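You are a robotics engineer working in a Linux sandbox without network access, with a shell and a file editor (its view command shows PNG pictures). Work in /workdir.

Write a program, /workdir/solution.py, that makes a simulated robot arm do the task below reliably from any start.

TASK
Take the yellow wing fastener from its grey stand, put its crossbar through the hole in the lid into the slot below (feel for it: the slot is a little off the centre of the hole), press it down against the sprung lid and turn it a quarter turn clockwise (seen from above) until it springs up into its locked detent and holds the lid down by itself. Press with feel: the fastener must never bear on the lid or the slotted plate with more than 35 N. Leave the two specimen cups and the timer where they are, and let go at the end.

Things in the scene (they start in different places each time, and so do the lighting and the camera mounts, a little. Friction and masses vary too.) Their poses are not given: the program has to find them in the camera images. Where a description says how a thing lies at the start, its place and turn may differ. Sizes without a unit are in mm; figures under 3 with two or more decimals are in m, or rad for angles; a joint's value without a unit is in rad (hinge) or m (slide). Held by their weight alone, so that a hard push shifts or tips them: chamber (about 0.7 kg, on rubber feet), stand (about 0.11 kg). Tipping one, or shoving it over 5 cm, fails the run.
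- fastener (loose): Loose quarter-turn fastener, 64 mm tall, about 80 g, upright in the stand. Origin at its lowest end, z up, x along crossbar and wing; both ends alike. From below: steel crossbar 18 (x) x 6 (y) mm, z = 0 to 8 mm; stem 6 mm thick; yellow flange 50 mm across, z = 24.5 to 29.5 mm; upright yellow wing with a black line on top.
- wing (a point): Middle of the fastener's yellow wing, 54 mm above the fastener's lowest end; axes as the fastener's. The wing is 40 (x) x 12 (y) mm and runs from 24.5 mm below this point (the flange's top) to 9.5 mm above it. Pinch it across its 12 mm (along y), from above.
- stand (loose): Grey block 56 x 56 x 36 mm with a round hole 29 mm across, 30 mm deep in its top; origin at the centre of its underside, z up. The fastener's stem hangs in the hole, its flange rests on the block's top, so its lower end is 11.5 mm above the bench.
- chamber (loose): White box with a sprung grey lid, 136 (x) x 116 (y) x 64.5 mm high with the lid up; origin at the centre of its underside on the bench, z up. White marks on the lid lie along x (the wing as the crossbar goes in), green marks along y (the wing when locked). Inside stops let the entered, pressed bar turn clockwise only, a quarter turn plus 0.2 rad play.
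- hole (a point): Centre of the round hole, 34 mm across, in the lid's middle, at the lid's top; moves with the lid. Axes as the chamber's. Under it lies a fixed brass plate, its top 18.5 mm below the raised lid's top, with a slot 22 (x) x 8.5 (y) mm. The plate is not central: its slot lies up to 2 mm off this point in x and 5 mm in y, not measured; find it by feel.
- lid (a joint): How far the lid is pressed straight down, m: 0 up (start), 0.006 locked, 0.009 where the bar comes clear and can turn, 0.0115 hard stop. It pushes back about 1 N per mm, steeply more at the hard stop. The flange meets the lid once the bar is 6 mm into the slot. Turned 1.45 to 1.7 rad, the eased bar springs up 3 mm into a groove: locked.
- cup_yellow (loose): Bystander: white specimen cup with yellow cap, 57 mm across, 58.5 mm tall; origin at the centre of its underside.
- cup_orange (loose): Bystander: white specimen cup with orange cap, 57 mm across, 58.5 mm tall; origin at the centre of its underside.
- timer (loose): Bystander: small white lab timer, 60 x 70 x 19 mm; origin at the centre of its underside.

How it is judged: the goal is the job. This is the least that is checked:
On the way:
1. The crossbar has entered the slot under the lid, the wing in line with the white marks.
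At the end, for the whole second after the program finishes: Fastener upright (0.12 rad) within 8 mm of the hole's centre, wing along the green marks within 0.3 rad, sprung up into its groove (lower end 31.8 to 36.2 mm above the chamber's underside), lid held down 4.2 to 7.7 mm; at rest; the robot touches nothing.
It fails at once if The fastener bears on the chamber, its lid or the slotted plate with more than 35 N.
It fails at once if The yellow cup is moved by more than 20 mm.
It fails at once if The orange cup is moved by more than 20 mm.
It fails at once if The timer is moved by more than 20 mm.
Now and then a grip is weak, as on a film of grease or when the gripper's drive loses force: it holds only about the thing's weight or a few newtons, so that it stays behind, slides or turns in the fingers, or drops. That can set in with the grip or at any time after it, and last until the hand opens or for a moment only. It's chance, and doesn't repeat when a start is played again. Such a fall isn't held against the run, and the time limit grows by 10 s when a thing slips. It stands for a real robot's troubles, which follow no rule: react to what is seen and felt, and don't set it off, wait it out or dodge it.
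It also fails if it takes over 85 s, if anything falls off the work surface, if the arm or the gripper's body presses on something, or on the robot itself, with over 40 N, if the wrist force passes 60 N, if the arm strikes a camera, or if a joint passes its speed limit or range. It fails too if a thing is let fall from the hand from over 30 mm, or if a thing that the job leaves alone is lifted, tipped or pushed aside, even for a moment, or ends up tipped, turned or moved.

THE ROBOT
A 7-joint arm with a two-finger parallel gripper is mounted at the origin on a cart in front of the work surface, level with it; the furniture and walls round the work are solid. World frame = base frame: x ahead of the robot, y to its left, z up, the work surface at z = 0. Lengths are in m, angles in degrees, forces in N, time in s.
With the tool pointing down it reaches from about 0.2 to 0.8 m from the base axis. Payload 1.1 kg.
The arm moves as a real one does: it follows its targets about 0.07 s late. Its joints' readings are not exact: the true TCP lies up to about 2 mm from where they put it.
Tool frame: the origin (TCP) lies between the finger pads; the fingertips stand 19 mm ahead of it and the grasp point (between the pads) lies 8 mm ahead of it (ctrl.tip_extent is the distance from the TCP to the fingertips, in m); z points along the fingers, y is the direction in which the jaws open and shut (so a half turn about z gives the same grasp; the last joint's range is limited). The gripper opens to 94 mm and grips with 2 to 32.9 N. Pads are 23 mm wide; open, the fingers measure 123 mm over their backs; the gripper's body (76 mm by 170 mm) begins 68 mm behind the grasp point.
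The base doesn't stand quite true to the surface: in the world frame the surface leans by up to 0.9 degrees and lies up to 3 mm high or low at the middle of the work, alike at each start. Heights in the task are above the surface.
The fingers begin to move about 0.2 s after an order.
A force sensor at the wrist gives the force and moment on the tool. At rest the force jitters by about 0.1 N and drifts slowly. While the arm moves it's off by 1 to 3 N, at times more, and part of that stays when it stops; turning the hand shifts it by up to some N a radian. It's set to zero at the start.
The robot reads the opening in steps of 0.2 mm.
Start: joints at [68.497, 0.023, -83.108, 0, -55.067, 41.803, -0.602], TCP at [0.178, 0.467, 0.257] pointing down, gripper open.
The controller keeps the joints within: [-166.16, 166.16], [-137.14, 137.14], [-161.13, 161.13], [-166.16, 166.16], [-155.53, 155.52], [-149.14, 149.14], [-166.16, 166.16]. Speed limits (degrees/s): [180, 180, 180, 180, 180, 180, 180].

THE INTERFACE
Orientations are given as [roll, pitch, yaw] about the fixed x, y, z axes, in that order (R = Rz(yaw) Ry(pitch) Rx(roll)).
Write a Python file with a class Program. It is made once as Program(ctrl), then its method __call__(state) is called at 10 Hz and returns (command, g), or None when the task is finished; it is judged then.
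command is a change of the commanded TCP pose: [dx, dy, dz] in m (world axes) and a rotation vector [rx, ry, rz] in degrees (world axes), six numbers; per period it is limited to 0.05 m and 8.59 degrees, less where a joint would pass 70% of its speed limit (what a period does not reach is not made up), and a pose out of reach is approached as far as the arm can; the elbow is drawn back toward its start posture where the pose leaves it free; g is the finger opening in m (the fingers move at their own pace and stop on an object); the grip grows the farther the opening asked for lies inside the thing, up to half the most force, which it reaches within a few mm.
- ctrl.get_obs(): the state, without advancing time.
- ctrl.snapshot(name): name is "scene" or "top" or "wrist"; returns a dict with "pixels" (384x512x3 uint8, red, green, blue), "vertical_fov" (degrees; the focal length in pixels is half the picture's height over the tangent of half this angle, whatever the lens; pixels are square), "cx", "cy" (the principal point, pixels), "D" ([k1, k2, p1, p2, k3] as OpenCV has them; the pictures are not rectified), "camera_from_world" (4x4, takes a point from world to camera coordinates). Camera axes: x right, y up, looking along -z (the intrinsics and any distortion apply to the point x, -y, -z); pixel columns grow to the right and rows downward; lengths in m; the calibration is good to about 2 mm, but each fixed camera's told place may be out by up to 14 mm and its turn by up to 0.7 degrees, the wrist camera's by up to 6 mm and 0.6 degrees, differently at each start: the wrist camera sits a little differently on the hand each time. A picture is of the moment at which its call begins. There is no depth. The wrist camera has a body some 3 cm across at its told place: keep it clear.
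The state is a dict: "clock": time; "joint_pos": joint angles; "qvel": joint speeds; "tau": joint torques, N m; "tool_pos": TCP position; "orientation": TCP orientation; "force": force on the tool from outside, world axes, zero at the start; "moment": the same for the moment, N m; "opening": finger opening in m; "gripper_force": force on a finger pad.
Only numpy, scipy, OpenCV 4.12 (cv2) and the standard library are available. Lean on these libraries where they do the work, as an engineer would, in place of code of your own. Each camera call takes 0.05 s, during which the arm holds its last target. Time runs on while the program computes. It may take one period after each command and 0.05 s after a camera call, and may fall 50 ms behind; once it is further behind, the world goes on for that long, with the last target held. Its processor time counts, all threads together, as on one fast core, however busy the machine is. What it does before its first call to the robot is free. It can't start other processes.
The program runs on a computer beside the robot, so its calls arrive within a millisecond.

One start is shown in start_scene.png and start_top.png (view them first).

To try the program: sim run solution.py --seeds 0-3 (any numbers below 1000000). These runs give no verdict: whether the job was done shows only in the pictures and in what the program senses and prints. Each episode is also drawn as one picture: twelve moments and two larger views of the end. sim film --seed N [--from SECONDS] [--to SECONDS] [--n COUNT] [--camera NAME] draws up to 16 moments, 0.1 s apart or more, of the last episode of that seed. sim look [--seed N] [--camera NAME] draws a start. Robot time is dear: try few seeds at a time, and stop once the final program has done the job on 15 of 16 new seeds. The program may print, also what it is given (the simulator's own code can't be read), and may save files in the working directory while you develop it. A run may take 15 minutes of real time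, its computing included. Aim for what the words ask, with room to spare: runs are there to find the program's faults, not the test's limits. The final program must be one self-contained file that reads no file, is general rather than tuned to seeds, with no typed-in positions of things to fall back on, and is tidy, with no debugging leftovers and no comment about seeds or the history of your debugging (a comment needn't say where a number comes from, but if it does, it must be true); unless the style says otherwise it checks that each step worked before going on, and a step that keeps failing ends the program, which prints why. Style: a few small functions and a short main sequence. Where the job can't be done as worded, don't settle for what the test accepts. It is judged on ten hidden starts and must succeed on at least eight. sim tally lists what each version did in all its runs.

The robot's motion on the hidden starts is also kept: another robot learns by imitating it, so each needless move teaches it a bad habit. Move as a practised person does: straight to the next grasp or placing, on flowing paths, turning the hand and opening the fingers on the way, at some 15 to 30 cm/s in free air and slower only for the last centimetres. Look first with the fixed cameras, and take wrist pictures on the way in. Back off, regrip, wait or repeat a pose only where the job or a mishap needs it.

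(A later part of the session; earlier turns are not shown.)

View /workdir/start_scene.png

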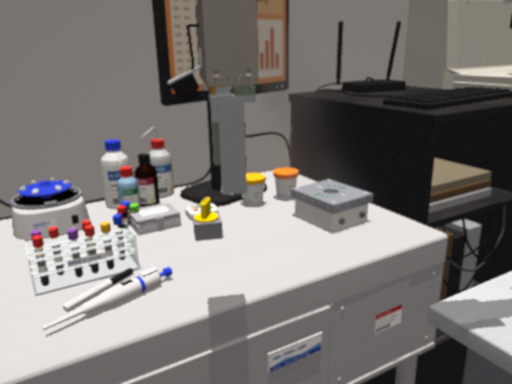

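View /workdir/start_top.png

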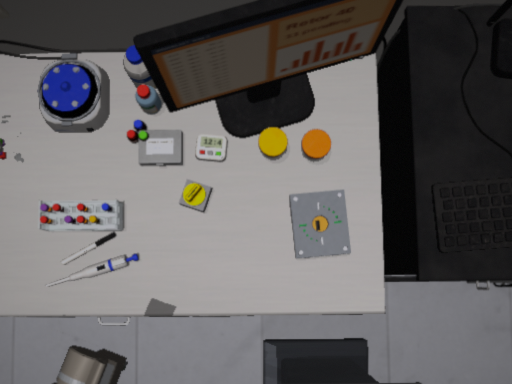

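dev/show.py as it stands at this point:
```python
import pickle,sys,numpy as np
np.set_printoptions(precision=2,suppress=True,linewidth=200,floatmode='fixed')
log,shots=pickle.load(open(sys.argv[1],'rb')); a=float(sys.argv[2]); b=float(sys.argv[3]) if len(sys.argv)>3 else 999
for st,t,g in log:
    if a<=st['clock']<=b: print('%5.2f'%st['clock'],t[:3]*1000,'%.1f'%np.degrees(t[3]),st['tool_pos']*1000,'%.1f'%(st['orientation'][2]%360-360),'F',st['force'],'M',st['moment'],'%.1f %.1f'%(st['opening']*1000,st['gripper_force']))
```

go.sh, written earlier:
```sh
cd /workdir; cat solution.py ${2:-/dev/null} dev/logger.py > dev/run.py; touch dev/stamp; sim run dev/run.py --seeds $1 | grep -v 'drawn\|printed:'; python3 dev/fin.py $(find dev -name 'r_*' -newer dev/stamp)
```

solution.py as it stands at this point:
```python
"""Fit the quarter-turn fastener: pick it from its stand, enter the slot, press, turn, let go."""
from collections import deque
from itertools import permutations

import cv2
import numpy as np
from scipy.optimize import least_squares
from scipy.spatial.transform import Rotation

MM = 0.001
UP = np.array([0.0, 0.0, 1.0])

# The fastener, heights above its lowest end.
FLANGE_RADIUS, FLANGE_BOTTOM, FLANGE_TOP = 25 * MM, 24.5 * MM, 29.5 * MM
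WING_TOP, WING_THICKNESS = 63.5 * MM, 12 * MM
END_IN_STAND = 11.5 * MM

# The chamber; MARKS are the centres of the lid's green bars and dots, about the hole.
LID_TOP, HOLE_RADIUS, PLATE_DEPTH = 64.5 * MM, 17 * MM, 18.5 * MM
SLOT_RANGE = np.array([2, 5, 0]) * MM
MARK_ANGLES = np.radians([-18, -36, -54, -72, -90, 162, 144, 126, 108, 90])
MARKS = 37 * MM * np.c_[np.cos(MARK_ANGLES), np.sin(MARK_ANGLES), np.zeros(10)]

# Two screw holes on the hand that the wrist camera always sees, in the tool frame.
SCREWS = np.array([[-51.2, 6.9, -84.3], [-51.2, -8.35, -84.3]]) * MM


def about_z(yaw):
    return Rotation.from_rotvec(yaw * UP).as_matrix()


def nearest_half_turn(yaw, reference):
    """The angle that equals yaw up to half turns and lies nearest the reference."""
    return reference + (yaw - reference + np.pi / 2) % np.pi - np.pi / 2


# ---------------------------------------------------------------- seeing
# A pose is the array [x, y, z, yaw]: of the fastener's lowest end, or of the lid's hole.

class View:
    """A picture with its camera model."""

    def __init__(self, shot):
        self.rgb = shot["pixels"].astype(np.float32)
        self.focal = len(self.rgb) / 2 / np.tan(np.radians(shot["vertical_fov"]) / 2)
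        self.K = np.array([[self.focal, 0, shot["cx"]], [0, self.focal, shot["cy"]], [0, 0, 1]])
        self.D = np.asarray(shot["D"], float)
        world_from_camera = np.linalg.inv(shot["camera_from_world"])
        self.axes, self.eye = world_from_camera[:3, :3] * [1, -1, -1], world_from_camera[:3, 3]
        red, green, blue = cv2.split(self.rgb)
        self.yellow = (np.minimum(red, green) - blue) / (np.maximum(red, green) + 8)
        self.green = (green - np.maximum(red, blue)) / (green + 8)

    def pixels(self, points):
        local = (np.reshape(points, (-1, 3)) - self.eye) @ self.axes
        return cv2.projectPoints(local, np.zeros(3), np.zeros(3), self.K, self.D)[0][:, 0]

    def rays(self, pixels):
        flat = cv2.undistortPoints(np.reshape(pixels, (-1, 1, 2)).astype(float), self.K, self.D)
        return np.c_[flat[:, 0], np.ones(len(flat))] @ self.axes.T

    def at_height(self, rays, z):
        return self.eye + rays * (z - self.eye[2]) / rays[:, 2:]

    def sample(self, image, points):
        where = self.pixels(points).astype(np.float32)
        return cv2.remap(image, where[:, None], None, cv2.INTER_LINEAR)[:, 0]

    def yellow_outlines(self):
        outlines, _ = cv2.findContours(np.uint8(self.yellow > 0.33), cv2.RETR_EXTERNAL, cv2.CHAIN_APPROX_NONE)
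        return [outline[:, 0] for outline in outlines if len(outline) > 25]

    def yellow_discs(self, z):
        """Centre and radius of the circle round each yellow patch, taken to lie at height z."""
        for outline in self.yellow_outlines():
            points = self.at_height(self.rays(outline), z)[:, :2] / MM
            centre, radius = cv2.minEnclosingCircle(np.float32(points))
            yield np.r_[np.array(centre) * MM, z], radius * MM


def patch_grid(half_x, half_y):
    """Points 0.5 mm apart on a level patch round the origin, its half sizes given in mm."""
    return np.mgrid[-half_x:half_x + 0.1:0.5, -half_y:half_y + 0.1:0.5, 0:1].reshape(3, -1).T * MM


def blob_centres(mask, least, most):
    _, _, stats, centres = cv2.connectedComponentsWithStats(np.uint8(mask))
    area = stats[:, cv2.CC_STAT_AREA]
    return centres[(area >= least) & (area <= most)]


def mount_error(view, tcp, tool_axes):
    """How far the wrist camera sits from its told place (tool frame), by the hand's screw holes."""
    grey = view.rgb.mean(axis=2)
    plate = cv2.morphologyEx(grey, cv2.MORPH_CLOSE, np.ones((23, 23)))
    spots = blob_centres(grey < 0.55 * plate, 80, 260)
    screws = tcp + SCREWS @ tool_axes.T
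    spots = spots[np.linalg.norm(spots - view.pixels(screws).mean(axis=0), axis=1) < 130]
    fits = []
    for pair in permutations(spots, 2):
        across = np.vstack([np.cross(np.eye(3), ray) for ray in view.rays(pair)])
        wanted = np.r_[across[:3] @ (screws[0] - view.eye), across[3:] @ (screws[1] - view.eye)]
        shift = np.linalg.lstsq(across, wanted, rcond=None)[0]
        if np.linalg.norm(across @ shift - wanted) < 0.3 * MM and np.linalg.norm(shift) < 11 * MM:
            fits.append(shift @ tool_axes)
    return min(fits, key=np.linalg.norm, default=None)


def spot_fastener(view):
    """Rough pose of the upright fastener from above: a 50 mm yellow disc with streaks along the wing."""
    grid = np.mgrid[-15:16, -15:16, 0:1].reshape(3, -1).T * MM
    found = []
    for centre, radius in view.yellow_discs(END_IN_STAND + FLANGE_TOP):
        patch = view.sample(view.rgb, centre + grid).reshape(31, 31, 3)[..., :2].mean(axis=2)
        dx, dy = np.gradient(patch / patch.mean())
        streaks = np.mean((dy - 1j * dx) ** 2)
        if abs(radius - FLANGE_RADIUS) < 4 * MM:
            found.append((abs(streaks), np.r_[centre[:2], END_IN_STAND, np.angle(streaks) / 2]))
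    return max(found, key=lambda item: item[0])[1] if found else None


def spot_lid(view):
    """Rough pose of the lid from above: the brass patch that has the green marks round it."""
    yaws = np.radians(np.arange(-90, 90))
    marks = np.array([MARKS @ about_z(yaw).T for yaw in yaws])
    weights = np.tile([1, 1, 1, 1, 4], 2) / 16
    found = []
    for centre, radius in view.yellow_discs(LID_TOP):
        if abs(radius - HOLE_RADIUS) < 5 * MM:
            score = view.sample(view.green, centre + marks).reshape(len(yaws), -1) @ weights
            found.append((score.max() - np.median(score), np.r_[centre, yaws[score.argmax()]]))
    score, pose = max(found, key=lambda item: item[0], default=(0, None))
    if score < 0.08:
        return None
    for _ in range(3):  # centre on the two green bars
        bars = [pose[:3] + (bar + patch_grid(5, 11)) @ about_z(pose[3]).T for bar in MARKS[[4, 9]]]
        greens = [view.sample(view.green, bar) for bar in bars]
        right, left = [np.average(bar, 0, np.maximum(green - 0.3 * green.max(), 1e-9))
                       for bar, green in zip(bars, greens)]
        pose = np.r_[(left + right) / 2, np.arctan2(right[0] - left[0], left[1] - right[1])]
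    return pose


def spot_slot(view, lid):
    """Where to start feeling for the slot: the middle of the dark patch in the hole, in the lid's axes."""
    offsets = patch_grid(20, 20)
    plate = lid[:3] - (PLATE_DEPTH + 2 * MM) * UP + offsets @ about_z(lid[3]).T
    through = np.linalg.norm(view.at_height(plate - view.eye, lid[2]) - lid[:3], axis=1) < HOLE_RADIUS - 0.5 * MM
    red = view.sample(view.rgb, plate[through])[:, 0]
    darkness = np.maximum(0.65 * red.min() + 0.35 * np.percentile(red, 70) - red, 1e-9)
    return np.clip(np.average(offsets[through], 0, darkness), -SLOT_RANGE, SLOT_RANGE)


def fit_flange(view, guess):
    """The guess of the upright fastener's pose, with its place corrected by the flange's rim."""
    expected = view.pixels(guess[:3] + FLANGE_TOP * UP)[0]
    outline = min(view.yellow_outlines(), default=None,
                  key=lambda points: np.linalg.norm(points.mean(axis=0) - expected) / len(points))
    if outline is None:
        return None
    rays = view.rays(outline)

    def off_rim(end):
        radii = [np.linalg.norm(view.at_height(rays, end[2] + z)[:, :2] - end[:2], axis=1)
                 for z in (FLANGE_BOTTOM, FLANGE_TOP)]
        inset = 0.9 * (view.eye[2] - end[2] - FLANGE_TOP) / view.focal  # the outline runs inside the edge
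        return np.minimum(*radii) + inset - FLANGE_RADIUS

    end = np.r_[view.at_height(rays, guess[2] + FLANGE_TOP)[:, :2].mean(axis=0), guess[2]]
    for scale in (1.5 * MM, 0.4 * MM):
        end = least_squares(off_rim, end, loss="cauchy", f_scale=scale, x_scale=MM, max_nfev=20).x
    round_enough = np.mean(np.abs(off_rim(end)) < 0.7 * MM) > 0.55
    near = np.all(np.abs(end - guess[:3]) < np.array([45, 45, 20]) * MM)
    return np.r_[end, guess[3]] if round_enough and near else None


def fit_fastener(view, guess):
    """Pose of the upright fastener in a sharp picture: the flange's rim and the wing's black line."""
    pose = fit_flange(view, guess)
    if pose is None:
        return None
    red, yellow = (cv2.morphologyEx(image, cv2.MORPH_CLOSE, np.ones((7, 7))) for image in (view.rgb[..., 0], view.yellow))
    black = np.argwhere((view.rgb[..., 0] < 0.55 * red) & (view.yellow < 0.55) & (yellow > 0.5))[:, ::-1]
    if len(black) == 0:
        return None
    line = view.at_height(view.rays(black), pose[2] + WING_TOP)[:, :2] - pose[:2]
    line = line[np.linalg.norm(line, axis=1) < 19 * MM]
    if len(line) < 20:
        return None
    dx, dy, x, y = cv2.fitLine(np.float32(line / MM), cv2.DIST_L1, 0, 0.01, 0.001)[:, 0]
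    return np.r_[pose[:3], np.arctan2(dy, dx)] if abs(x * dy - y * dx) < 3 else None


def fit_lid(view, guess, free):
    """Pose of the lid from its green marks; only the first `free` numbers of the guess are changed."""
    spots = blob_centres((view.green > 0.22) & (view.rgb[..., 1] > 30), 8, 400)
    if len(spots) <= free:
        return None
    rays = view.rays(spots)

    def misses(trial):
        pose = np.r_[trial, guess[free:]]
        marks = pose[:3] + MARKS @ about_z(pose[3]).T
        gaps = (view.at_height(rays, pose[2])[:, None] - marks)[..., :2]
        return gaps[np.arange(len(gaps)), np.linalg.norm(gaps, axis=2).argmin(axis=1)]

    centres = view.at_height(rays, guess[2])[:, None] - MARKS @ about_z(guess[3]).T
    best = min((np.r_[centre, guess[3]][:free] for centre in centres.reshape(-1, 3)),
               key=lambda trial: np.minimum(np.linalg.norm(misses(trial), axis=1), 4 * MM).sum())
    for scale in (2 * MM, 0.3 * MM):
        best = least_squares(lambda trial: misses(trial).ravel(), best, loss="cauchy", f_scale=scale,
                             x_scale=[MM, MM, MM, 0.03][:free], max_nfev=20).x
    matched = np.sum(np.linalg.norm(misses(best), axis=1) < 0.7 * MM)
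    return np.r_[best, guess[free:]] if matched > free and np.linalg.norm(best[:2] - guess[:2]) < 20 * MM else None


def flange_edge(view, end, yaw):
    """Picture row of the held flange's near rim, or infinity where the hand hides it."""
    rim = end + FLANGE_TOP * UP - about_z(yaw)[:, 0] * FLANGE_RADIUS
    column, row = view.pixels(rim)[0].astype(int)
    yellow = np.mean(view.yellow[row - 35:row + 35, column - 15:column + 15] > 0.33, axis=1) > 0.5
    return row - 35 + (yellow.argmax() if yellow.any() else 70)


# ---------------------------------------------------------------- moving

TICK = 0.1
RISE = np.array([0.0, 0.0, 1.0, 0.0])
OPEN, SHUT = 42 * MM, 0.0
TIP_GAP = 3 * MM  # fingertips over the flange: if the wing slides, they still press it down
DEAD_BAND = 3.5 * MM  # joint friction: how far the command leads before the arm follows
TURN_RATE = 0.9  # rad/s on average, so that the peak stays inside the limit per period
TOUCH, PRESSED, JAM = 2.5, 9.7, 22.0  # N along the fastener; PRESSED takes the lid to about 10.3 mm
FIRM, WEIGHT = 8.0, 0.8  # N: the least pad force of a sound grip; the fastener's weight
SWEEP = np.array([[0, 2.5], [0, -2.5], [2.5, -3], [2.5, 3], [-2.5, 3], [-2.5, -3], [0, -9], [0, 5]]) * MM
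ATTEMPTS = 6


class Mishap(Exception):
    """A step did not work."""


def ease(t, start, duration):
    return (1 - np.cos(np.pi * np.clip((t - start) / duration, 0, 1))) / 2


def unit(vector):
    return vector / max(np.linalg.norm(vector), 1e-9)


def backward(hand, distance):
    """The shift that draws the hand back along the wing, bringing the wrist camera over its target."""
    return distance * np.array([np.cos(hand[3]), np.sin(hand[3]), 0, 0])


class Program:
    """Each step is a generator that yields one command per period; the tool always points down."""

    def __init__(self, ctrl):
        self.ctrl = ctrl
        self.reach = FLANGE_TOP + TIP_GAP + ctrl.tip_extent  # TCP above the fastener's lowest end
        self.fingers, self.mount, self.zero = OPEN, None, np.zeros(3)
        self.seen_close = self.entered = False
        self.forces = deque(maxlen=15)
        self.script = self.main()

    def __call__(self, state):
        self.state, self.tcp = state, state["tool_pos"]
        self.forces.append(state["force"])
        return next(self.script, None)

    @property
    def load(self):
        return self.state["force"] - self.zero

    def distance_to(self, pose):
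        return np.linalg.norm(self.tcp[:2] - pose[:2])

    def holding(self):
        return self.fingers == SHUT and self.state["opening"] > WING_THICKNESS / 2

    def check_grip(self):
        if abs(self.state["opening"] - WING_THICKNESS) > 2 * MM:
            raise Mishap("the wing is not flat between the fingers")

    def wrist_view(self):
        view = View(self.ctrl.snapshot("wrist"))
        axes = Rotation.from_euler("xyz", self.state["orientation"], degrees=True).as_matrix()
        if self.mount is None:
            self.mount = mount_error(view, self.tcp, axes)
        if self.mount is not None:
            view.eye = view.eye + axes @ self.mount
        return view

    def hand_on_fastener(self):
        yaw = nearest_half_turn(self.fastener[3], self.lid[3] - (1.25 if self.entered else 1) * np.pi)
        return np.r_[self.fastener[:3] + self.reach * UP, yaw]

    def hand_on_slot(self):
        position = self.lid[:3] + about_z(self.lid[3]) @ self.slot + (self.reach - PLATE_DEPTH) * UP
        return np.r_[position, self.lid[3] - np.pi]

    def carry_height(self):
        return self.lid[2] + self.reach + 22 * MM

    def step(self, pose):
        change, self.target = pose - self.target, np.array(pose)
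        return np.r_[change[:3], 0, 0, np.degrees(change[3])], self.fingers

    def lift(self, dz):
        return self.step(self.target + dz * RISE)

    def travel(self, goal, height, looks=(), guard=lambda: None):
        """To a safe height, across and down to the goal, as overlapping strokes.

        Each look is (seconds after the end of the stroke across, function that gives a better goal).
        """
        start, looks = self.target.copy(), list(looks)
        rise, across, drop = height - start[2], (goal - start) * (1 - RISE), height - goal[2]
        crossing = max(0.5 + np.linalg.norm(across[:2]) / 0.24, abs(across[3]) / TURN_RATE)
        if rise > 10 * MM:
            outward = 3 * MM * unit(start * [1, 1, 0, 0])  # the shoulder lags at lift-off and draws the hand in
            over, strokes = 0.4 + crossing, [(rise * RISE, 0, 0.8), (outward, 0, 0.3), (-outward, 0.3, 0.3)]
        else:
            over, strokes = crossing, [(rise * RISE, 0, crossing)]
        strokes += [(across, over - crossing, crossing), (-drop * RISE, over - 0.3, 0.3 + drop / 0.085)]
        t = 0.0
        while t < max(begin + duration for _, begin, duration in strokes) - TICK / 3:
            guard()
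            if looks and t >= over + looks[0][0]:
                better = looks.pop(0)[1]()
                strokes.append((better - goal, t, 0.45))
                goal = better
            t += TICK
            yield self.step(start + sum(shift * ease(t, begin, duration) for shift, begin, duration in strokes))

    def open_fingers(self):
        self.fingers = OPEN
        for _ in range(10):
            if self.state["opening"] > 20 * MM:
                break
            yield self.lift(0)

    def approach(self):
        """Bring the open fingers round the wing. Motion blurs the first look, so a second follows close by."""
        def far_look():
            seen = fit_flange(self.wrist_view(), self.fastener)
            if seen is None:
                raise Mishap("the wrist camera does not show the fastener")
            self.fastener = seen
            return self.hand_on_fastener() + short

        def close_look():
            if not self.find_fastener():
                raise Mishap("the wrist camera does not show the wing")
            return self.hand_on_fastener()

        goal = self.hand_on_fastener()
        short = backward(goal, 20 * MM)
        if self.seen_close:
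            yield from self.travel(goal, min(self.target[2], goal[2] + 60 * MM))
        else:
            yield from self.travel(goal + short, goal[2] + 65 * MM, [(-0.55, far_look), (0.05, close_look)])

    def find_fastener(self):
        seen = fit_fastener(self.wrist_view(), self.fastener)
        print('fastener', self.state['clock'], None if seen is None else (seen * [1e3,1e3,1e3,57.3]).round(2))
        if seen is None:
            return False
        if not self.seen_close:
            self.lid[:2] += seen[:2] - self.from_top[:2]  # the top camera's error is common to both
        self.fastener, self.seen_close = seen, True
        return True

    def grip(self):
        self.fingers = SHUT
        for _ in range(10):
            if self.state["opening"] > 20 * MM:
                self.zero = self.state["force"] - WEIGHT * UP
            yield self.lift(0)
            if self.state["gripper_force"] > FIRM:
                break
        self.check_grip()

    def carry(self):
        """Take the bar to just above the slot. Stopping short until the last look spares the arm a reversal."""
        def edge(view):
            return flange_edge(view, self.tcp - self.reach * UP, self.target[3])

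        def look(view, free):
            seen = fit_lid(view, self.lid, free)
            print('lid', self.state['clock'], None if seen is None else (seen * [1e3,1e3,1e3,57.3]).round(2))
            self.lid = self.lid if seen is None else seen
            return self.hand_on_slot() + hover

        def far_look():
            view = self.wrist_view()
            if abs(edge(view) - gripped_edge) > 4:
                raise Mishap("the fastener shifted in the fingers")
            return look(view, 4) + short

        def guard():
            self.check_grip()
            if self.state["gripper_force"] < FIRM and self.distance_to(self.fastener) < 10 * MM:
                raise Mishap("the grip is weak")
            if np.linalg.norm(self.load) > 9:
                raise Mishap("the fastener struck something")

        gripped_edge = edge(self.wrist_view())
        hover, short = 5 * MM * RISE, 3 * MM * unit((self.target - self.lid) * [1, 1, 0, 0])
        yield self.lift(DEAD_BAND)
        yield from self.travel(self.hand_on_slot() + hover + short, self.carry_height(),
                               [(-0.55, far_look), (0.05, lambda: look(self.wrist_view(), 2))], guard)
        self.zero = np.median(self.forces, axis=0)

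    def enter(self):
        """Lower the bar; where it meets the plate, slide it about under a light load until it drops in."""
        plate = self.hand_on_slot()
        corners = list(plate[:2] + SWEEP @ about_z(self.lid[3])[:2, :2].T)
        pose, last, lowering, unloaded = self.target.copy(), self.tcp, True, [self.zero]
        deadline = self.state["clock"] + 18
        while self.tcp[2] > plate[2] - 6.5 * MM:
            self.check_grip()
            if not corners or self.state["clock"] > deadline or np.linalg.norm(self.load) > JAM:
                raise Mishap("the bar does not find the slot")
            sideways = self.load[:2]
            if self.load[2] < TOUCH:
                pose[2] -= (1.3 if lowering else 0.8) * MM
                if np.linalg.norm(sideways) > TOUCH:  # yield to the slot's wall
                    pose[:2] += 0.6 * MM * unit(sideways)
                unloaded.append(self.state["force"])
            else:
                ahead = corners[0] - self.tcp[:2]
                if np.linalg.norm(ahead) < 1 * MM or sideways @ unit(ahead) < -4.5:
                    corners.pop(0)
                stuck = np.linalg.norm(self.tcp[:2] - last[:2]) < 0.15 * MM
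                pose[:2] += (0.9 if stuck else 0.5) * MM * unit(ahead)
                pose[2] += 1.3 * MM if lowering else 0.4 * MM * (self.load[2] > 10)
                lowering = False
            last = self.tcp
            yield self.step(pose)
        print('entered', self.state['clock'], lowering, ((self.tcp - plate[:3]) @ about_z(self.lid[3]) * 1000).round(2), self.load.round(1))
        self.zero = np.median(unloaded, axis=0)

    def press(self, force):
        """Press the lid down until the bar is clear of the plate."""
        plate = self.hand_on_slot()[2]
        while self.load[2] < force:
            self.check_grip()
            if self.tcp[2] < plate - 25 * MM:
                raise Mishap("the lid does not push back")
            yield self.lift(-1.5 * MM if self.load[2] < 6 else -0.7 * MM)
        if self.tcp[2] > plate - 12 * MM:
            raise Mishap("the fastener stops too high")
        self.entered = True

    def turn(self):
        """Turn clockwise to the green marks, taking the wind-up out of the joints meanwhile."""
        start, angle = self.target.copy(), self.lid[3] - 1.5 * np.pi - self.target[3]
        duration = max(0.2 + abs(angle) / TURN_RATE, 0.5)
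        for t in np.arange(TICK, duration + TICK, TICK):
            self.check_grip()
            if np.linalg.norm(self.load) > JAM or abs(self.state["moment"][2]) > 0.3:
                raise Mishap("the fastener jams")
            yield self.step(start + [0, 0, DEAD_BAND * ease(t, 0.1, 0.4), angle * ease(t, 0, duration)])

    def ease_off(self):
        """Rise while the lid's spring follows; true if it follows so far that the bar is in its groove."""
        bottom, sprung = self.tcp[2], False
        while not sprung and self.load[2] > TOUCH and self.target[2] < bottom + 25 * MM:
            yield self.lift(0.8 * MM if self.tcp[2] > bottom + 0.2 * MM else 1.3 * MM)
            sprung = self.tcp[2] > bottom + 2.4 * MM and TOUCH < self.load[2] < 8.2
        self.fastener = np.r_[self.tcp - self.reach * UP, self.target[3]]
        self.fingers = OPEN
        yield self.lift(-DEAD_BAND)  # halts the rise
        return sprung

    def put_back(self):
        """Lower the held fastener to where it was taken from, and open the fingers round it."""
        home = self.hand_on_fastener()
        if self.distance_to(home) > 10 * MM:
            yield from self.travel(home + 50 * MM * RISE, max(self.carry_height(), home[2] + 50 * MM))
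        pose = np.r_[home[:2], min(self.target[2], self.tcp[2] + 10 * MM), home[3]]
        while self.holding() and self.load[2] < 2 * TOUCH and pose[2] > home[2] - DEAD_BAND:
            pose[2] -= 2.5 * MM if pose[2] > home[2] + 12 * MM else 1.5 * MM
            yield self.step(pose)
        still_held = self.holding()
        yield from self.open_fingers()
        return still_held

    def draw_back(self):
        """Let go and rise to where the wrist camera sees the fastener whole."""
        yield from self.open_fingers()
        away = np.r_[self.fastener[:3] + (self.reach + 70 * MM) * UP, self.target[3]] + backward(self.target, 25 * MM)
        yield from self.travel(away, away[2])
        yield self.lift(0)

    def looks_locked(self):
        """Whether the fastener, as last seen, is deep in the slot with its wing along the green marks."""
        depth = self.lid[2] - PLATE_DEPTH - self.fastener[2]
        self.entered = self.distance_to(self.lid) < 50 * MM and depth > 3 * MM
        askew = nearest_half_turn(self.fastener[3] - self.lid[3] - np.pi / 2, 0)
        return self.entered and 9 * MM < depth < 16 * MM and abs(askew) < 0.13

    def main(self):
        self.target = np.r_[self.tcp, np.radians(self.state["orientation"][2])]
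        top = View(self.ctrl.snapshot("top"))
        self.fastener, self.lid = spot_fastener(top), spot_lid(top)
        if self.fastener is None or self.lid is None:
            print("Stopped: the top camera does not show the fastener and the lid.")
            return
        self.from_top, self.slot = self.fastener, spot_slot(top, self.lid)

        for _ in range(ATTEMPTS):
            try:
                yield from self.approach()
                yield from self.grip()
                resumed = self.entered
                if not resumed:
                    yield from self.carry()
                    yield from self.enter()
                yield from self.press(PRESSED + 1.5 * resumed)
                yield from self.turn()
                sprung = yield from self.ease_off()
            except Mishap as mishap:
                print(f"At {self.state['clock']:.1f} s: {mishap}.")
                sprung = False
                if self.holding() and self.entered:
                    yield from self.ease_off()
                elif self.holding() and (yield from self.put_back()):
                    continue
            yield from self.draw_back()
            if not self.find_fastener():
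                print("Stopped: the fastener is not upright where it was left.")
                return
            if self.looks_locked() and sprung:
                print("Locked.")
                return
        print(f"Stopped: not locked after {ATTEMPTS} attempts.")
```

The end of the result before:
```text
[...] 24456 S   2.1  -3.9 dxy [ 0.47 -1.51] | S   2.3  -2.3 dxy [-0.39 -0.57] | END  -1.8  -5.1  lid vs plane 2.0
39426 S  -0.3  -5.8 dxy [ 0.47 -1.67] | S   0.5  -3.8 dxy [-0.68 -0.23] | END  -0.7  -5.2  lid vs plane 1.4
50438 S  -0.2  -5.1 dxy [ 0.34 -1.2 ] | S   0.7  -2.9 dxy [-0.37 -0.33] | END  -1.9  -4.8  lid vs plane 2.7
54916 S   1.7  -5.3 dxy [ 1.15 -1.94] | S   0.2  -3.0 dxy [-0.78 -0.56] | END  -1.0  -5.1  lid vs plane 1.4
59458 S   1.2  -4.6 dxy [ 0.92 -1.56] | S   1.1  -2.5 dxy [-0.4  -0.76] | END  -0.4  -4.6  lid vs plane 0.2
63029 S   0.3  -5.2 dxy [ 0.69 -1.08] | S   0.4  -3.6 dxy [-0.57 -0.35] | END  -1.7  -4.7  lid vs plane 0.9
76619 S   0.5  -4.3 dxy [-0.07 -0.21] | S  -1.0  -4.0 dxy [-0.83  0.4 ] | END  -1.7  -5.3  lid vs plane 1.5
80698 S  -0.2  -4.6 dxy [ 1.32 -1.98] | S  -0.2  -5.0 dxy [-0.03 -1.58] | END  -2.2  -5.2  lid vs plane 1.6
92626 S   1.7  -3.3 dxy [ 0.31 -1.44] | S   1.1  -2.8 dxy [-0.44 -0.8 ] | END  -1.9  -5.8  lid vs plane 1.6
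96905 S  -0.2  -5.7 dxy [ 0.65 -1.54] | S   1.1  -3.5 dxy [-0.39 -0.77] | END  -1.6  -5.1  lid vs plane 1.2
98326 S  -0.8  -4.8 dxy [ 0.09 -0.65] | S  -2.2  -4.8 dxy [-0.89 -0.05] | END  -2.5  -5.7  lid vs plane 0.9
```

```bash
cd /workdir; python3 - <<'E'
s=open('solution.py').read()
s=s.replace("inset = 0.9 *","inset = 1.2 *").replace("TIP_GAP = 3 * MM","TIP_GAP = 3.5 * MM")
s=s.replace("pose[2] += 1.3 * MM if lowering else 0.4 * MM * (self.load[2] > 10)","pose[2] += 1.3 * MM if lowering else np.interp(self.load[2], [3, 4.5, 9, 11], [-0.4, 0, 0, 0.4]) * MM")
open('solution.py','w').write(s)
E
cat > dev/inj_slot.py <<'E'

_spot=spot_slot
def spot_slot(v,l):
    k={54916:(0,2.5),76619:(0,-2.5),15486:(3.2,0),63029:(-3,-2.5)}[int(v.rgb.astype(np.uint64).sum()%100000)]
    print('inject',k); return _spot(v,l)+np.r_[k,0]*MM
E
bash dev/go.sh 0,5,8,11 dev/inj_slot.py
```

```text
seed 0: ran (27.4 s)
  peaks (forces smoothed over 0.04 s; joint_speed as a share of its limit): {'wrist_N': 13.04, 'joint_speed': 0.41}
    inject (-3, -2.5)
    fastener 2.3 [552.52 371.33   9.23  -1.02]
    lid 5.2 [548.4   59.59  62.79 -19.08]
    lid 5.85 [548.27  59.36  62.79 -19.08]
    entered 20.6 False [ 0.81  2.29 -7.43] [0.4 0.  0. ]
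    fastener 25.9 [549.57  61.86  32.77  71.59]
    Locked.
    /workdir/dev/r_63029.pkl
seed 5: ran (16.0 s)
  peaks (forces smoothed over 0.04 s; joint_speed as a share of its limit): {'wrist_N': 14.72, 'joint_speed': 0.41}
    inject (0, 2.5)
    fastener 1.5 [373.96 389.26  10.93  44.26]
    lid 4.0 [400.85 183.44  65.39  -8.78]
    lid 4.65 [401.31 183.11  65.39  -8.78]
    entered 9.5 False [ 1.1  -3.08 -7.3 ] [-1.3  0.2  4.1]
    fastener 14.5 [400.85 186.88  35.03  80.58]
    Locked.
    /workdir/dev/r_54916.pkl
seed 8: ran (15.8 s)
  peaks (forces smoothed over 0.04 s; joint_speed as a share of its limit): {'wrist_N': 13.24, 'joint_speed': 0.41}
    inject (0, -2.5)
    fastener 2.3 [548.55 321.07   8.72 -15.43]
    lid 4.9 [537.21 103.13  64.36  11.48]
    lid 5.55 [537.99 103.95  64.36  11.48]
    entered 9.2 False [-1.36  4.46 -7.4 ] [-0.3  0.1  1.6]
    fastener 14.3 [535.61 108.49  33.49 -79.31]
    Locked.
    /workdir/dev/r_76619.pkl
seed 11: ran (14.8 s)
  peaks (forces smoothed over 0.04 s; joint_speed as a share of its limit): {'wrist_N': 13.58, 'joint_speed': 0.41}
    inject (3.2, 0)
    fastener 2.3 [553.83 277.86   9.88  -4.7 ]
    lid 5.0 [558.05  34.37  64.39 -19.22]
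    lid 5.65 [558.99  36.62  64.39 -19.22]
    entered 8.0 False [-0.59  2.72 -6.82] [-1.2 -1.   2.6]
    fastener 13.3 [559.06  44.12  33.46  70.26]
    Locked.
    /workdir/dev/r_15486.pkl
4 run
dev/r_15486.pkl slot [-1.4   4.56] lid moved [-2.13  2.24 -6.78  0.22] fastener vs slot [-1.01  2.64 33.32 89.42]
dev/r_63029.pkl slot [1.34 4.35] lid moved [ 0.82 -1.09 -4.69 -0.09] fastener vs slot [-0.99 -1.91 35.32 90.71]
dev/r_54916.pkl slot [-2.    3.53] lid moved [-1.05 -0.04 -6.4  -0.11] fastener vs slot [ 0.96  0.17 33.89 89.41]
dev/r_76619.pkl slot [1.49 3.91] lid moved [-2.65  1.94 -6.37 -0.31] fastener vs slot [ -2.92   0.9   34.   -90.79]
```

```bash
cd /workdir; python3 dev/show.py dev/r_63029.pkl 6.7 21 | cut -c1-100; python3 dev/show.py dev/r_76619.pkl 6.5 9.4| cut -c1-100
```

```text
 6.70 [547.31  61.65  96.09] -199.1 [547.55  62.02  99.28] -199.1 F [ 1.48 -1.05 -0.98] M [-0.01 -0.
 6.80 [547.31  61.65  94.79] -199.1 [547.45  62.02  97.73] -199.1 F [ 0.27 -1.19  1.01] M [-0.04  0.
 6.90 [547.32  62.15  96.09] -199.1 [548.08  62.10  97.04] -199.1 F [ 0.69 -0.88  1.73] M [ 0.00 -0.
 7.00 [547.32  62.15  95.29] -199.1 [548.29  62.12  96.52] -199.1 F [ 0.93 -1.06  1.16] M [-0.05 -0.
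 7.10 [547.32  62.15  94.49] -199.1 [548.28  62.11  96.50] -199.1 F [ 0.98 -1.12  1.21] M [-0.05 -0.
 7.20 [547.32  62.15  93.69] -199.1 [548.26  62.11  96.48] -199.1 F [ 0.99 -1.14  1.14] M [-0.04 -0.
 7.30 [547.37  62.65  93.29] -199.1 [547.95  62.12  95.88] -199.1 F [ 1.37 -0.33  1.41] M [ 0.19 -0.
 7.40 [547.47  63.54  92.89] -199.1 [547.91  62.13  94.59] -199.1 F [ 1.61 -0.07  1.69] M [ 0.25 -0.
 7.50 [547.56  64.44  92.49] -199.1 [547.92  62.13  93.99] -199.2 F [ 1.85 -0.15  1.43] M [ 0.26 -0.
 7.60 [547.64  65.33  92.09] -199.1 [547.98  62.14  93.51] -199.3 F [1.91 0.05 1.65] M [ 0.26 -0.20 
 7.70 [547.65  66.23  92.09] -199.1 [548.09  62.13  93.26] -199.4 F [ 1.63 -0.19  4.06] M [ 0.21 -0.
 7.80 [547.75  66.73  92.09] -199.1 [547.95  63.07  93.11] -199.4 F [ 1.44 -2.57  5.80] M [-0.40  0.
 7.90 [547.61  66.24  92.09] -199.1 [547.81  64.16  93.07] -199.3 F [ 1.21 -2.70  6.75] M [-0.40  0.
 8.00 [547.49  65.76  92.09] -199.1 [547.76  64.45  93.03] -199.3 F [ 1.14 -2.94  6.78] M [-0.39  0.
 8.10 [547.28  64.88  92.09] -199.1 [547.77  64.45  93.06] -199.3 F [ 1.28 -2.82  6.85] M [-0.38  0.
 8.20 [547.06  64.01  92.09] -199.1 [547.78  64.45  93.05] -199.3 F [ 1.24 -3.01  6.74] M [-0.39  0.
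 8.30 [546.85  63.14  92.09] -199.1 [547.75  64.47  93.04] -199.3 F [ 1.33 -2.99  6.71] M [-0.38  0.
 8.40 [546.63  62.26  92.09] -199.1 [547.78  64.45  93.04] -199.2 F [ 1.11 -3.01  6.92] M [-0.35  0.
 8.50 [546.42  61.39  92.49] -199.1 [547.74  64.45  92.83] -199.1 F [ 1.40 -2.67 10.23] M [-0.31  0.
 8.60 [546.21  60.51  92.89] -199.1 [547.69  64.49  92.73] -199.0 F [ 1.40 -2.63 11.07] M [-0.26  0.
 8.70 [546.02  59.63  93.29] -199.1 [547.64  64.49  92.67] -198.9 F [ 1.40 -2.40 11.88] M [-0.21  0.
 8.80 [545.83  58.75  93.69] -199.1 [547.58  64.48  92.62] -198.8 F [ 1.57 -2.03 12.50] M [-0.15 -0.
 8.90 [545.72  58.26  94.09] -199.1 [547.60  64.12  92.56] -198.8 F [ 1.53  1.55 12.65] M [ 0.66 -0.
 9.00 [545.61  57.78  94.49] -199.1 [547.50  63.60  92.69] -198.8 F [ 1.87  0.89 10.41] M [ 0.55 -0.
 9.10 [545.50  57.29  94.78] -199.1 [547.37  63.11  92.75] -198.8 F [1.68 1.00 9.18] M [ 0.52 -0.16 
 9.20 [545.38  56.80  94.92] -199.1 [547.26  62.61  92.79] -198.8 F [1.79 0.37 8.50] M [ 0.45 -0.15 
 9.30 [545.27  56.32  94.94] -199.1 [547.18  62.26  92.82] -198.8 F [2.10 2.54 7.86] M [ 0.90 -0.23 
 9.40 [545.07  55.44  94.94] -199.1 [547.15  62.16  92.88] -198.7 F [2.75 4.07 7.31] M [ 1.24 -0.38 
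 9.50 [545.24  54.97  94.94] -199.1 [547.23  61.91  92.91] -198.7 F [2.84 5.65 7.11] M [ 1.56 -0.42 
 9.60 [545.67  55.23  94.94] -199.1 [547.33  61.70  92.98] -198.7 F [3.41 5.95 6.92] M [ 1.66 -0.48 
 9.70 [546.44  55.69  94.94] -199.1 [547.33  61.65  92.97] -198.7 F [3.20 6.11 6.84] M [ 1.70 -0.49 
 9.80 [547.21  56.16  94.94] -199.1 [547.34  61.65  92.98] -198.7 F [3.22 6.23 6.71] M [ 1.69 -0.49 
 9.90 [547.98  56.63  94.94] -199.1 [547.34  61.65  92.98] -198.7 F [3.17 6.22 6.74] M [ 1.70 -0.48 
10.00 [548.74  57.12  94.94] -199.1 [547.48  61.64  93.01] -198.7 F [3.10 5.97 6.36] M [ 1.61 -0.45 
10.10 [549.15  57.40  94.94] -199.1 [547.67  61.63  93.01] -198.7 F [2.76 5.30 6.33] M [ 1.49 -0.40 
10.20 [549.55  57.69  94.94] -199.1 [547.87  61.65  93.04] -198.7 F [2.54 4.94 5.85] M [ 1.38 -0.37 
10.30 [549.95  58.00  94.94] -199.1 [548.10  61.66  93.01] -198.7 F [2.46 4.00 6.27] M [ 1.24 -0.32 
10.40 [550.32  58.33  94.94] -199.1 [548.36  61.65  93.00] -198.8 F [2.08 3.69 6.39] M [ 1.10 -0.26 
10.50 [550.68  58.68  94.94] -199.1 [548.58  61.63  92.97] -198.8 F [2.08 3.09 6.70] M [ 0.98 -0.22 
10.60 [551.02  59.05  94.94] -199.1 [548.78  61.64  92.93] -198.8 F [2.05 2.42 6.79] M [ 0.84 -0.18 
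10.70 [551.34  59.44  94.94] -199.1 [548.98  61.62  92.89] -198.9 F [1.98 1.75 6.99] M [ 0.70 -0.14 
10.80 [551.63  59.84  94.94] -199.1 [549.19  61.62  92.88] -198.9 F [1.37 1.07 7.04] M [ 0.56 -0.10 
10.90 [551.89  60.27  94.94] -199.1 [549.36  61.62  92.84] -198.9 F [1.50 0.70 7.28] M [ 0.43 -0.07 
11.00 [552.13  60.71  94.94] -199.1 [549.53  61.60  92.83] -199.0 F [1.42 0.19 7.07] M [ 0.33 -0.03 
11.10 [552.52  61.52  94.94] -199.1 [549.66  61.60  92.77] -199.0 F [ 1.12 -0.59  7.21] M [0.21 0.00
11.20 [552.70  61.99  94.94] -199.1 [549.85  61.60  92.77] -199.1 F [ 0.74 -0.81  7.14] M [0.08 0.04
11.30 [552.83  62.47  94.94] -199.1 [550.06  61.58  92.71] -199.1 F [ 0.51 -1.87  7.53] M [-0.08  0.
11.40 [553.04  63.34  94.94] -199.1 [550.16  61.58  92.69] -199.2 F [ 0.42 -2.08  7.49] M [-0.12  0.
11.50 [553.20  64.23  94.94] -199.1 [550.28  61.58  92.67] -199.2 F [ 0.38 -2.28  7.03] M [-0.20  0.
11.60 [553.30  65.12  94.94] -199.1 [550.42  61.57  92.65] -199.3 F [ 0.26 -2.74  7.56] M [-0.32  0.
11.70 [553.33  65.62  94.94] -199.1 [550.54  61.91  92.63] -199.3 F [ 0.55 -3.58  7.54] M [-0.45  0.
11.80 [553.24  66.12  94.94] -199.1 [550.83  62.64  92.62] -199.3 F [ 0.97 -3.33  7.41] M [-0.45  0.
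11.90 [552.98  66.54  94.94] -199.1 [550.95  63.17  92.62] -199.3 F [ 1.48 -3.66  7.00] M [-0.50  0.
12.00 [552.50  66.70  94.94] -199.1 [551.00  63.62  92.65] -199.3 F [ 1.76 -3.68  7.05] M [-0.49 -0.
12.10 [552.02  66.83  94.94] -199.1 [550.97  63.99  92.66] -199.3 F [ 1.55 -3.53  7.22] M [-0.47 -0.
12.20 [551.53  66.94  94.94] -199.1 [550.93  64.16  92.67] -199.3 F [ 1.52 -4.08  7.67] M [-0.59 -0.
12.30 [550.66  67.13  94.94] -199.1 [550.90  64.20  92.65] -199.3 F [ 1.13 -4.43  7.54] M [-0.71  0.
12.40 [549.78  67.33  94.94] -199.1 [550.89  64.20  92.64] -199.3 F [ 0.97 -4.18  7.65] M [-0.66  0.
12.50 [548.90  67.51  94.94] -199.1 [550.88  64.27  92.64] -199.3 F [ 1.21 -4.61  7.75] M [-0.76  0.
12.60 [548.40  67.61  95.19] -199.1 [550.71  64.37  92.60] -199.3 F [ 1.45 -4.34  9.00] M [-0.74  0.
12.70 [547.91  67.69  95.25] -199.1 [550.20  64.54  92.65] -199.3 F [ 1.03 -4.81  8.07] M [-0.75  0.
12.80 [547.42  67.77  95.29] -199.1 [549.78  64.70  92.70] -199.3 F [ 1.02 -4.26  7.97] M [-0.74  0.
12.90 [546.92  67.84  95.32] -199.1 [549.41  64.82  92.73] -199.3 F [ 1.01 -4.32  7.89] M [-0.71  0.
13.00 [546.43  67.90  95.34] -199.1 [549.03  64.93  92.74] -199.3 F [ 1.09 -4.58  7.88] M [-0.68  0.
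13.10 [545.93  67.95  95.34] -199.1 [548.66  65.05  92.76] -199.3 F [ 1.11 -4.04  7.69] M [-0.65  0.
13.20 [545.43  67.98  95.39] -199.1 [548.29  65.15  92.77] -199.3 F [ 0.92 -4.02  7.99] M [-0.62  0.
13.30 [544.93  67.99  95.39] -199.1 [547.89  65.27  92.79] -199.3 F [ 1.17 -3.93  7.40] M [-0.54  0.
13.40 [544.43  67.94  95.39] -199.1 [547.31  65.42  92.80] -199.3 F [ 0.73 -3.17  7.55] M [-0.40  0.
13.50 [543.94  67.84  95.39] -199.1 [546.91  65.52  92.81] -199.3 F [ 0.61 -2.58  7.45] M [-0.32  0.
13.60 [543.48  67.64  95.39] -199.1 [546.59  65.58  92.85] -199.3 F [ 0.90 -2.22  7.18] M [-0.22 -0.
13.70 [543.30  67.18  95.39] -199.1 [546.36  65.62  92.88] -199.3 F [ 1.40 -1.89  6.89] M [-0.12 -0.
13.80 [543.12  66.71  95.39] -199.1 [546.20  65.60  92.91] -199.3 F [ 1.65 -1.74  6.72] M [-0.06 -0.
13.90 [542.82  65.87  95.39] -199.1 [546.11  65.58  92.94] -199.3 F [ 1.83 -1.43  6.67] M [-0.02 -0.
14.00 [542.52  65.01  95.39] -199.1 [546.00  65.57  92.95] -199.3 F [ 2.13 -1.00  6.62] M [ 0.02 -0.
14.10 [542.25  64.16  95.39] -199.1 [545.86  65.58  93.02] -199.2 F [ 2.30 -0.64  6.48] M [ 0.09 -0.
14.20 [542.11  63.68  95.39] -199.1 [545.67  65.57  93.04] -199.1 F [ 2.62 -0.63  6.13] M [ 0.11 -0.
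14.30 [541.99  63.19  95.39] -199.1 [545.44  65.53  93.08] -199.1 F [ 2.64 -0.78  6.21] M [ 0.06 -0.
14.40 [541.88  62.70  95.39] -199.1 [545.25  65.51  93.11] -199.0 F [ 2.55 -1.28  6.20] M [ 0.04 -0.
14.50 [541.79  62.21  95.39] -199.1 [545.09  65.48  93.13] -199.0 F [ 2.62 -0.97  6.41] M [ 0.03 -0.
14.60 [541.64  61.32  95.39] -199.1 [544.98  65.46  93.14] -198.9 F [ 2.74 -0.99  6.35] M [ 0.04 -0.
14.70 [541.56  60.83  95.39] -199.1 [544.80  65.46  93.15] -198.9 F [ 2.64 -1.17  6.27] M [ 0.04 -0.
14.80 [541.51  60.33  95.39] -199.1 [544.59  65.42  93.17] -198.8 F [ 2.54 -1.22  6.33] M [ 0.04 -0.
14.90 [541.48  59.83  95.39] -199.1 [544.31  65.04  93.18] -198.8 F [ 2.00 -0.27  6.79] M [ 0.29 -0.
15.00 [541.47  59.33  95.39] -199.1 [544.03  64.51  93.17] -198.8 F [1.71 0.24 6.84] M [ 0.35 -0.18 
15.10 [541.48  58.83  95.39] -199.1 [543.90  64.03  93.18] -198.8 F [1.57 0.74 7.49] M [ 0.39 -0.14 
15.20 [541.50  58.33  95.39] -199.1 [543.82  63.59  93.16] -198.8 F [1.36 0.96 7.33] M [ 0.55 -0.14 
15.30 [541.51  57.83  95.39] -199.1 [543.85  63.29  93.18] -198.8 F [1.82 2.05 7.48] M [ 0.51 -0.14 
15.40 [541.54  57.34  95.45] -199.1 [543.77  62.63  93.26] -198.8 F [0.95 0.50 8.05] M [ 0.42 -0.04 
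15.50 [541.58  56.84  95.52] -199.1 [543.78  62.10  93.31] -198.8 F [0.83 0.43 8.12] M [ 0.42 -0.01 
15.60 [541.64  56.34  95.56] -199.1 [543.74  61.59  93.31] -198.8 F [0.95 0.18 7.97] M [ 0.41 -0.01 
15.70 [541.71  55.84  95.59] -199.1 [543.76  61.07  93.34] -198.8 F [0.99 0.62 7.92] M [ 0.39 -0.01 
15.80 [541.80  55.35  95.61] -199.1 [543.78  60.58  93.35] -198.8 F [0.94 0.84 7.87] M [0.40 0.00 0.
15.90 [541.84  54.86  95.68] -199.1 [543.83  60.07  93.35] -198.8 F [0.80 0.80 8.07] M [0.40 0.03 0.
16.00 [541.88  54.36  95.82] -199.1 [543.86  59.58  93.33] -198.8 F [0.68 0.94 8.50] M [0.41 0.03 0.
16.10 [541.92  53.86  95.98] -199.1 [543.92  59.07  93.35] -198.8 F [0.95 0.96 8.56] M [0.43 0.03 0.
16.20 [541.95  53.36  96.11] -199.1 [543.97  58.57  93.36] -198.8 F [0.75 0.72 8.40] M [0.43 0.02 0.
16.30 [541.99  52.86  96.32] -199.1 [544.01  58.08  93.37] -198.8 F [0.79 0.69 8.81] M [0.41 0.01 0.
16.40 [542.02  52.36  96.60] -199.1 [544.04  57.59  93.36] -198.8 F [0.27 0.69 9.17] M [0.42 0.02 0.
16.50 [542.08  51.86  96.60] -199.1 [543.96  56.99  93.44] -198.8 F [1.26 0.14 4.89] M [ 0.24 -0.07 
16.60 [542.15  51.37  96.60] -199.1 [543.87  56.38  93.43] -198.8 F [0.96 0.08 5.37] M [ 0.27 -0.04 
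16.70 [542.24  50.88  96.60] -199.1 [543.88  55.87  93.43] -198.8 F [0.63 0.45 5.46] M [ 0.28 -0.00 
16.80 [542.34  50.39  96.60] -199.1 [543.92  55.39  93.43] -198.8 F [0.87 0.39 5.58] M [0.28 0.01 0.
16.90 [542.45  49.90  96.60] -199.1 [543.94  54.90  93.42] -198.8 F [1.15 0.28 5.63] M [0.27 0.01 0.
17.00 [542.60  49.42  96.60] -199.1 [543.99  54.40  93.42] -198.8 F [ 0.82 -0.05  5.66] M [0.28 0.01
17.10 [542.78  48.96  96.60] -199.1 [544.05  53.91  93.43] -198.8 F [1.04 0.27 6.03] M [0.27 0.01 0.
17.20 [542.96  49.43  96.60] -199.1 [544.12  53.43  93.44] -198.8 F [ 0.90 -0.04  5.75] M [0.28 0.01
17.30 [543.13  49.90  96.60] -199.1 [544.13  53.20  93.43] -198.8 F [ 0.68 -0.15  5.73] M [0.25 0.01
17.40 [543.44  50.74  96.60] -199.1 [544.13  53.18  93.43] -198.8 F [ 0.64 -0.11  5.81] M [0.25 0.03
17.50 [543.75  51.59  96.60] -199.1 [544.12  53.18  93.42] -198.8 F [ 0.69 -0.13  5.74] M [0.25 0.02
17.60 [544.06  52.43  96.60] -199.1 [544.14  53.19  93.44] -198.8 F [ 0.71 -0.10  5.49] M [0.24 0.02
17.70 [544.36  53.28  96.60] -199.1 [544.13  53.18  93.45] -198.9 F [ 0.74 -0.25  5.53] M [ 0.20 -0.
17.80 [544.68  54.12  96.60] -199.1 [544.07  53.18  93.44] -199.0 F [ 1.31 -0.07  5.33] M [ 0.19 -0.
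17.90 [544.99  54.97  96.60] -199.1 [543.99  53.17  93.43] -199.1 F [ 1.52 -0.11  5.01] M [ 0.17 -0.
18.00 [545.31  55.81  96.60] -199.1 [543.94  53.16  93.44] -199.2 F [ 1.69 -0.29  5.05] M [ 0.12 -0.
18.10 [545.63  56.65  96.60] -199.1 [543.86  53.14  93.46] -199.2 F [ 1.99 -0.59  4.97] M [ 0.12 -0.
18.20 [545.83  57.11  96.20] -199.1 [543.53  53.56  93.54] -199.3 F [ 0.87 -2.36  1.38] M [-0.17 -0.
18.30 [545.83  57.11  95.40] -199.1 [543.76  54.93  93.61] -199.2 F [ 1.29 -1.61 -0.77] M [-0.06 -0.
18.40 [545.83  57.11  94.60] -199.1 [544.41  56.01  93.79] -199.1 F [ 0.96 -1.44 -1.20] M [-0.04 -0.
18.50 [545.83  57.11  93.80] -199.1 [544.86  56.49  94.07] -199.1 F [ 0.79 -1.73 -1.06] M [-0.04 -0.
18.60 [545.83  57.11  93.00] -199.1 [545.03  56.70  94.07] -199.1 F [ 0.69 -1.44 -0.90] M [-0.05 -0.
18.70 [545.83  57.11  92.20] -199.1 [544.93  56.79  93.76] -199.1 F [ 1.01 -1.55 -1.18] M [-0.04 -0.
18.80 [546.01  57.57  91.80] -199.1 [545.16  56.82  93.50] -199.1 F [ 0.29 -1.47  1.69] M [-0.10  0.
18.90 [546.19  58.04  91.80] -199.1 [545.37  56.85  93.44] -199.1 F [-0.11 -1.93  4.62] M [-0.14  0.
19.00 [546.34  58.52  91.80] -199.1 [545.88  57.20  93.44] -199.1 F [ 0.11 -2.75  4.02] M [-0.21  0.
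19.10 [546.50  58.99  91.80] -199.1 [546.22  57.93  93.41] -199.1 F [ 0.66 -2.57  4.81] M [-0.26  0.
19.20 [546.64  59.47  91.80] -199.1 [546.55  58.51  93.35] -199.1 F [ 0.07 -2.34  5.68] M [-0.24  0.
19.30 [546.78  59.95  91.80] -199.1 [546.85  59.02  93.34] -199.1 F [ 0.09 -2.25  5.15] M [-0.25  0.
19.40 [546.91  60.43  91.80] -199.1 [547.09  59.50  93.35] -199.1 F [ 0.21 -2.58  4.61] M [-0.26  0.
19.50 [547.04  60.92  91.80] -199.1 [547.29  60.01  93.32] -199.1 F [ 0.45 -2.25  4.89] M [-0.27  0.
19.60 [547.16  61.40  91.80] -199.1 [547.46  60.47  93.30] -199.1 F [ 0.84 -2.04  4.73] M [-0.25  0.
19.70 [547.28  61.89  91.80] -199.1 [547.63  60.96  93.25] -199.1 F [ 0.58 -2.37  5.03] M [-0.31  0.
19.80 [547.39  62.38  91.80] -199.1 [547.79  61.42  93.20] -199.1 F [ 0.49 -2.13  4.92] M [-0.30  0.
19.90 [547.39  62.38  91.00] -199.1 [547.93  62.10  92.96] -199.1 F [ 0.91 -1.62 -0.13] M [-0.05 -0.
20.00 [547.39  62.38  90.20] -199.1 [547.47  63.37  91.91] -199.1 F [ 1.06 -0.97 -1.12] M [-0.02 -0.
20.10 [547.39  62.38  89.40] -199.1 [547.69  63.43  91.41] -199.1 F [ 0.95 -1.24 -1.11] M [-0.03 -0.
20.20 [547.39  62.38  88.60] -199.1 [548.01  63.47  91.24] -199.1 F [ 0.94 -1.16 -0.88] M [-0.03 -0.
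20.30 [547.39  62.38  87.80] -199.1 [548.54  63.51  91.02] -199.1 F [ 0.92 -1.04 -0.93] M [-0.04 -0.
20.40 [547.39  62.38  87.00] -199.1 [549.06  63.58  90.73] -199.1 F [ 0.80 -1.35 -0.95] M [-0.04 -0.
20.50 [547.39  62.38  86.20] -199.1 [549.52  63.63  90.35] -199.1 F [ 1.22 -1.47 -1.00] M [-0.03 -0.
20.60 [547.39  62.38  84.70] -199.1 [548.82  63.55  88.86] -199.1 F [ 1.51 -1.31 -1.22] M [-0.04 -0.
20.70 [547.39  62.38  83.20] -199.1 [548.28  63.49  87.22] -199.1 F [ 1.43 -1.20 -0.77] M [-0.04 -0.
20.80 [547.39  62.38  81.70] -199.1 [548.32  63.47  85.78] -199.1 F [ 0.94 -1.58  1.32] M [-0.09 -0.
20.90 [547.39  62.38  80.20] -199.1 [548.32  63.48  84.38] -199.1 F [ 0.84 -1.61  2.17] M [-0.14  0.
21.00 [547.39  62.38  78.70] -199.1 [548.31  63.47  82.95] -199.1 F [ 0.44 -1.70  4.00] M [-0.17  0.
 6.50 [539.18 105.63  96.36] -168.5 [539.30 105.91  99.16] -168.5 F [ 0.16  0.65 -0.66] M [0.01 0.01
 6.60 [539.18 105.63  95.06] -168.5 [539.36 105.93  97.90] -168.5 F [-0.14  0.80 -0.69] M [-0.01  0.
 6.70 [538.98 106.09  96.36] -168.5 [539.61 105.95  97.54] -168.5 F [-1.27  0.75  4.55] M [-0.05  0.
 6.80 [538.69 106.50  96.36] -168.5 [540.08 106.08  97.52] -168.5 F [-1.08  0.66  5.37] M [-0.04  0.
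 6.90 [538.17 107.23  96.36] -168.5 [540.11 106.06  97.54] -168.5 F [-1.08  0.61  5.42] M [-0.04  0.
 7.00 [537.65 107.97  96.36] -168.5 [540.10 106.07  97.53] -168.5 F [-1.08  0.69  5.40] M [-0.05  0.
 7.10 [537.15 108.71  96.47] -168.5 [540.05 106.04  97.44] -168.6 F [-0.36  1.14  8.61] M [-0.02  0.
 7.20 [536.65 109.46  96.87] -168.5 [540.04 106.06  97.36] -168.7 F [-0.69  0.87 10.59] M [-0.03  0.
 7.30 [536.14 110.20  97.27] -168.5 [540.06 106.07  97.34] -168.8 F [-0.31  0.90 11.26] M [-0.04  0.
 7.40 [535.64 110.95  97.67] -168.5 [540.05 106.05  97.31] -168.8 F [-0.45  0.54 12.70] M [-0.04  0.
 7.50 [535.14 111.70  98.07] -168.5 [540.02 106.04  97.33] -168.9 F [ 0.16  0.84 12.01] M [-0.04 -0.
 7.60 [534.88 112.13  98.47] -168.5 [539.86 106.19  97.38] -169.0 F [ 1.30 -0.61 10.00] M [-0.34 -0.
 7.70 [534.64 112.56  98.58] -168.5 [539.38 106.80  97.33] -169.0 F [ 0.83 -0.05  8.57] M [-0.27 -0.
 7.80 [534.46 113.03  98.58] -168.5 [539.00 107.24  97.21] -169.0 F [1.05 0.17 7.89] M [-0.23 -0.25 
 7.90 [534.46 113.03  97.78] -168.5 [537.38 107.81  95.77] -169.0 F [-0.24  0.87 -0.87] M [ 0.01 -0.
 8.00 [535.06 113.06  96.98] -168.5 [536.80 109.50  95.36] -168.9 F [ 2.94  1.23 -0.63] M [ 0.03 -0.
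 8.10 [535.26 112.49  96.18] -168.5 [536.23 110.79  95.68] -168.7 F [ 0.85 -1.94 -0.80] M [-0.65 -0.
 8.20 [535.39 111.91  95.38] -168.5 [536.01 111.54  95.67] -168.7 F [ 0.62 -2.87 -0.63] M [-0.72 -0.
 8.30 [535.64 111.36  94.58] -168.5 [535.90 111.73  95.66] -168.6 F [ 1.34 -2.29 -1.00] M [-0.69 -0.
 8.40 [535.99 110.88  93.78] -168.5 [535.82 111.70  95.47] -168.6 F [ 2.28 -2.30 -0.13] M [-0.67 -0.
 8.50 [536.31 110.37  92.98] -168.5 [535.83 111.69  95.21] -168.6 F [ 1.75 -2.09 -0.16] M [-0.68 -0.
 8.60 [536.57 109.83  92.18] -168.5 [535.85 111.70  95.06] -168.5 F [ 1.48 -2.39  0.33] M [-0.70 -0.
 8.70 [536.84 109.30  91.38] -168.5 [535.84 111.71  94.86] -168.4 F [ 1.51 -2.32  0.04] M [-0.71 -0.
 8.80 [537.10 108.75  90.58] -168.5 [535.84 111.69  94.63] -168.3 F [ 1.29 -2.17  0.07] M [-0.72 -0.
 8.90 [537.26 108.17  89.78] -168.5 [535.91 111.70  94.42] -168.3 F [ 0.63 -1.99 -0.18] M [-0.76 -0.
 9.00 [537.36 107.58  88.98] -168.5 [536.18 111.74  93.80] -168.2 F [ 0.32 -1.93 -0.03] M [-0.67 -0.
 9.10 [537.36 107.58  88.18] -168.5 [536.63 110.93  91.97] -168.3 F [-0.15  0.60 -0.56] M [0.01 0.01
 9.20 [537.36 107.58  86.68] -168.5 [536.96 109.73  90.45] -168.3 F [-0.51  1.19  0.60] M [0.06 0.07
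 9.30 [537.36 107.58  85.18] -168.5 [537.35 109.12  89.33] -168.4 F [-1.10  3.36  2.43] M [0.40 0.24
 9.40 [537.36 107.58  83.68] -168.5 [537.44 109.05  87.86] -168.4 F [-1.39  4.71  4.03] M [0.73 0.38
```

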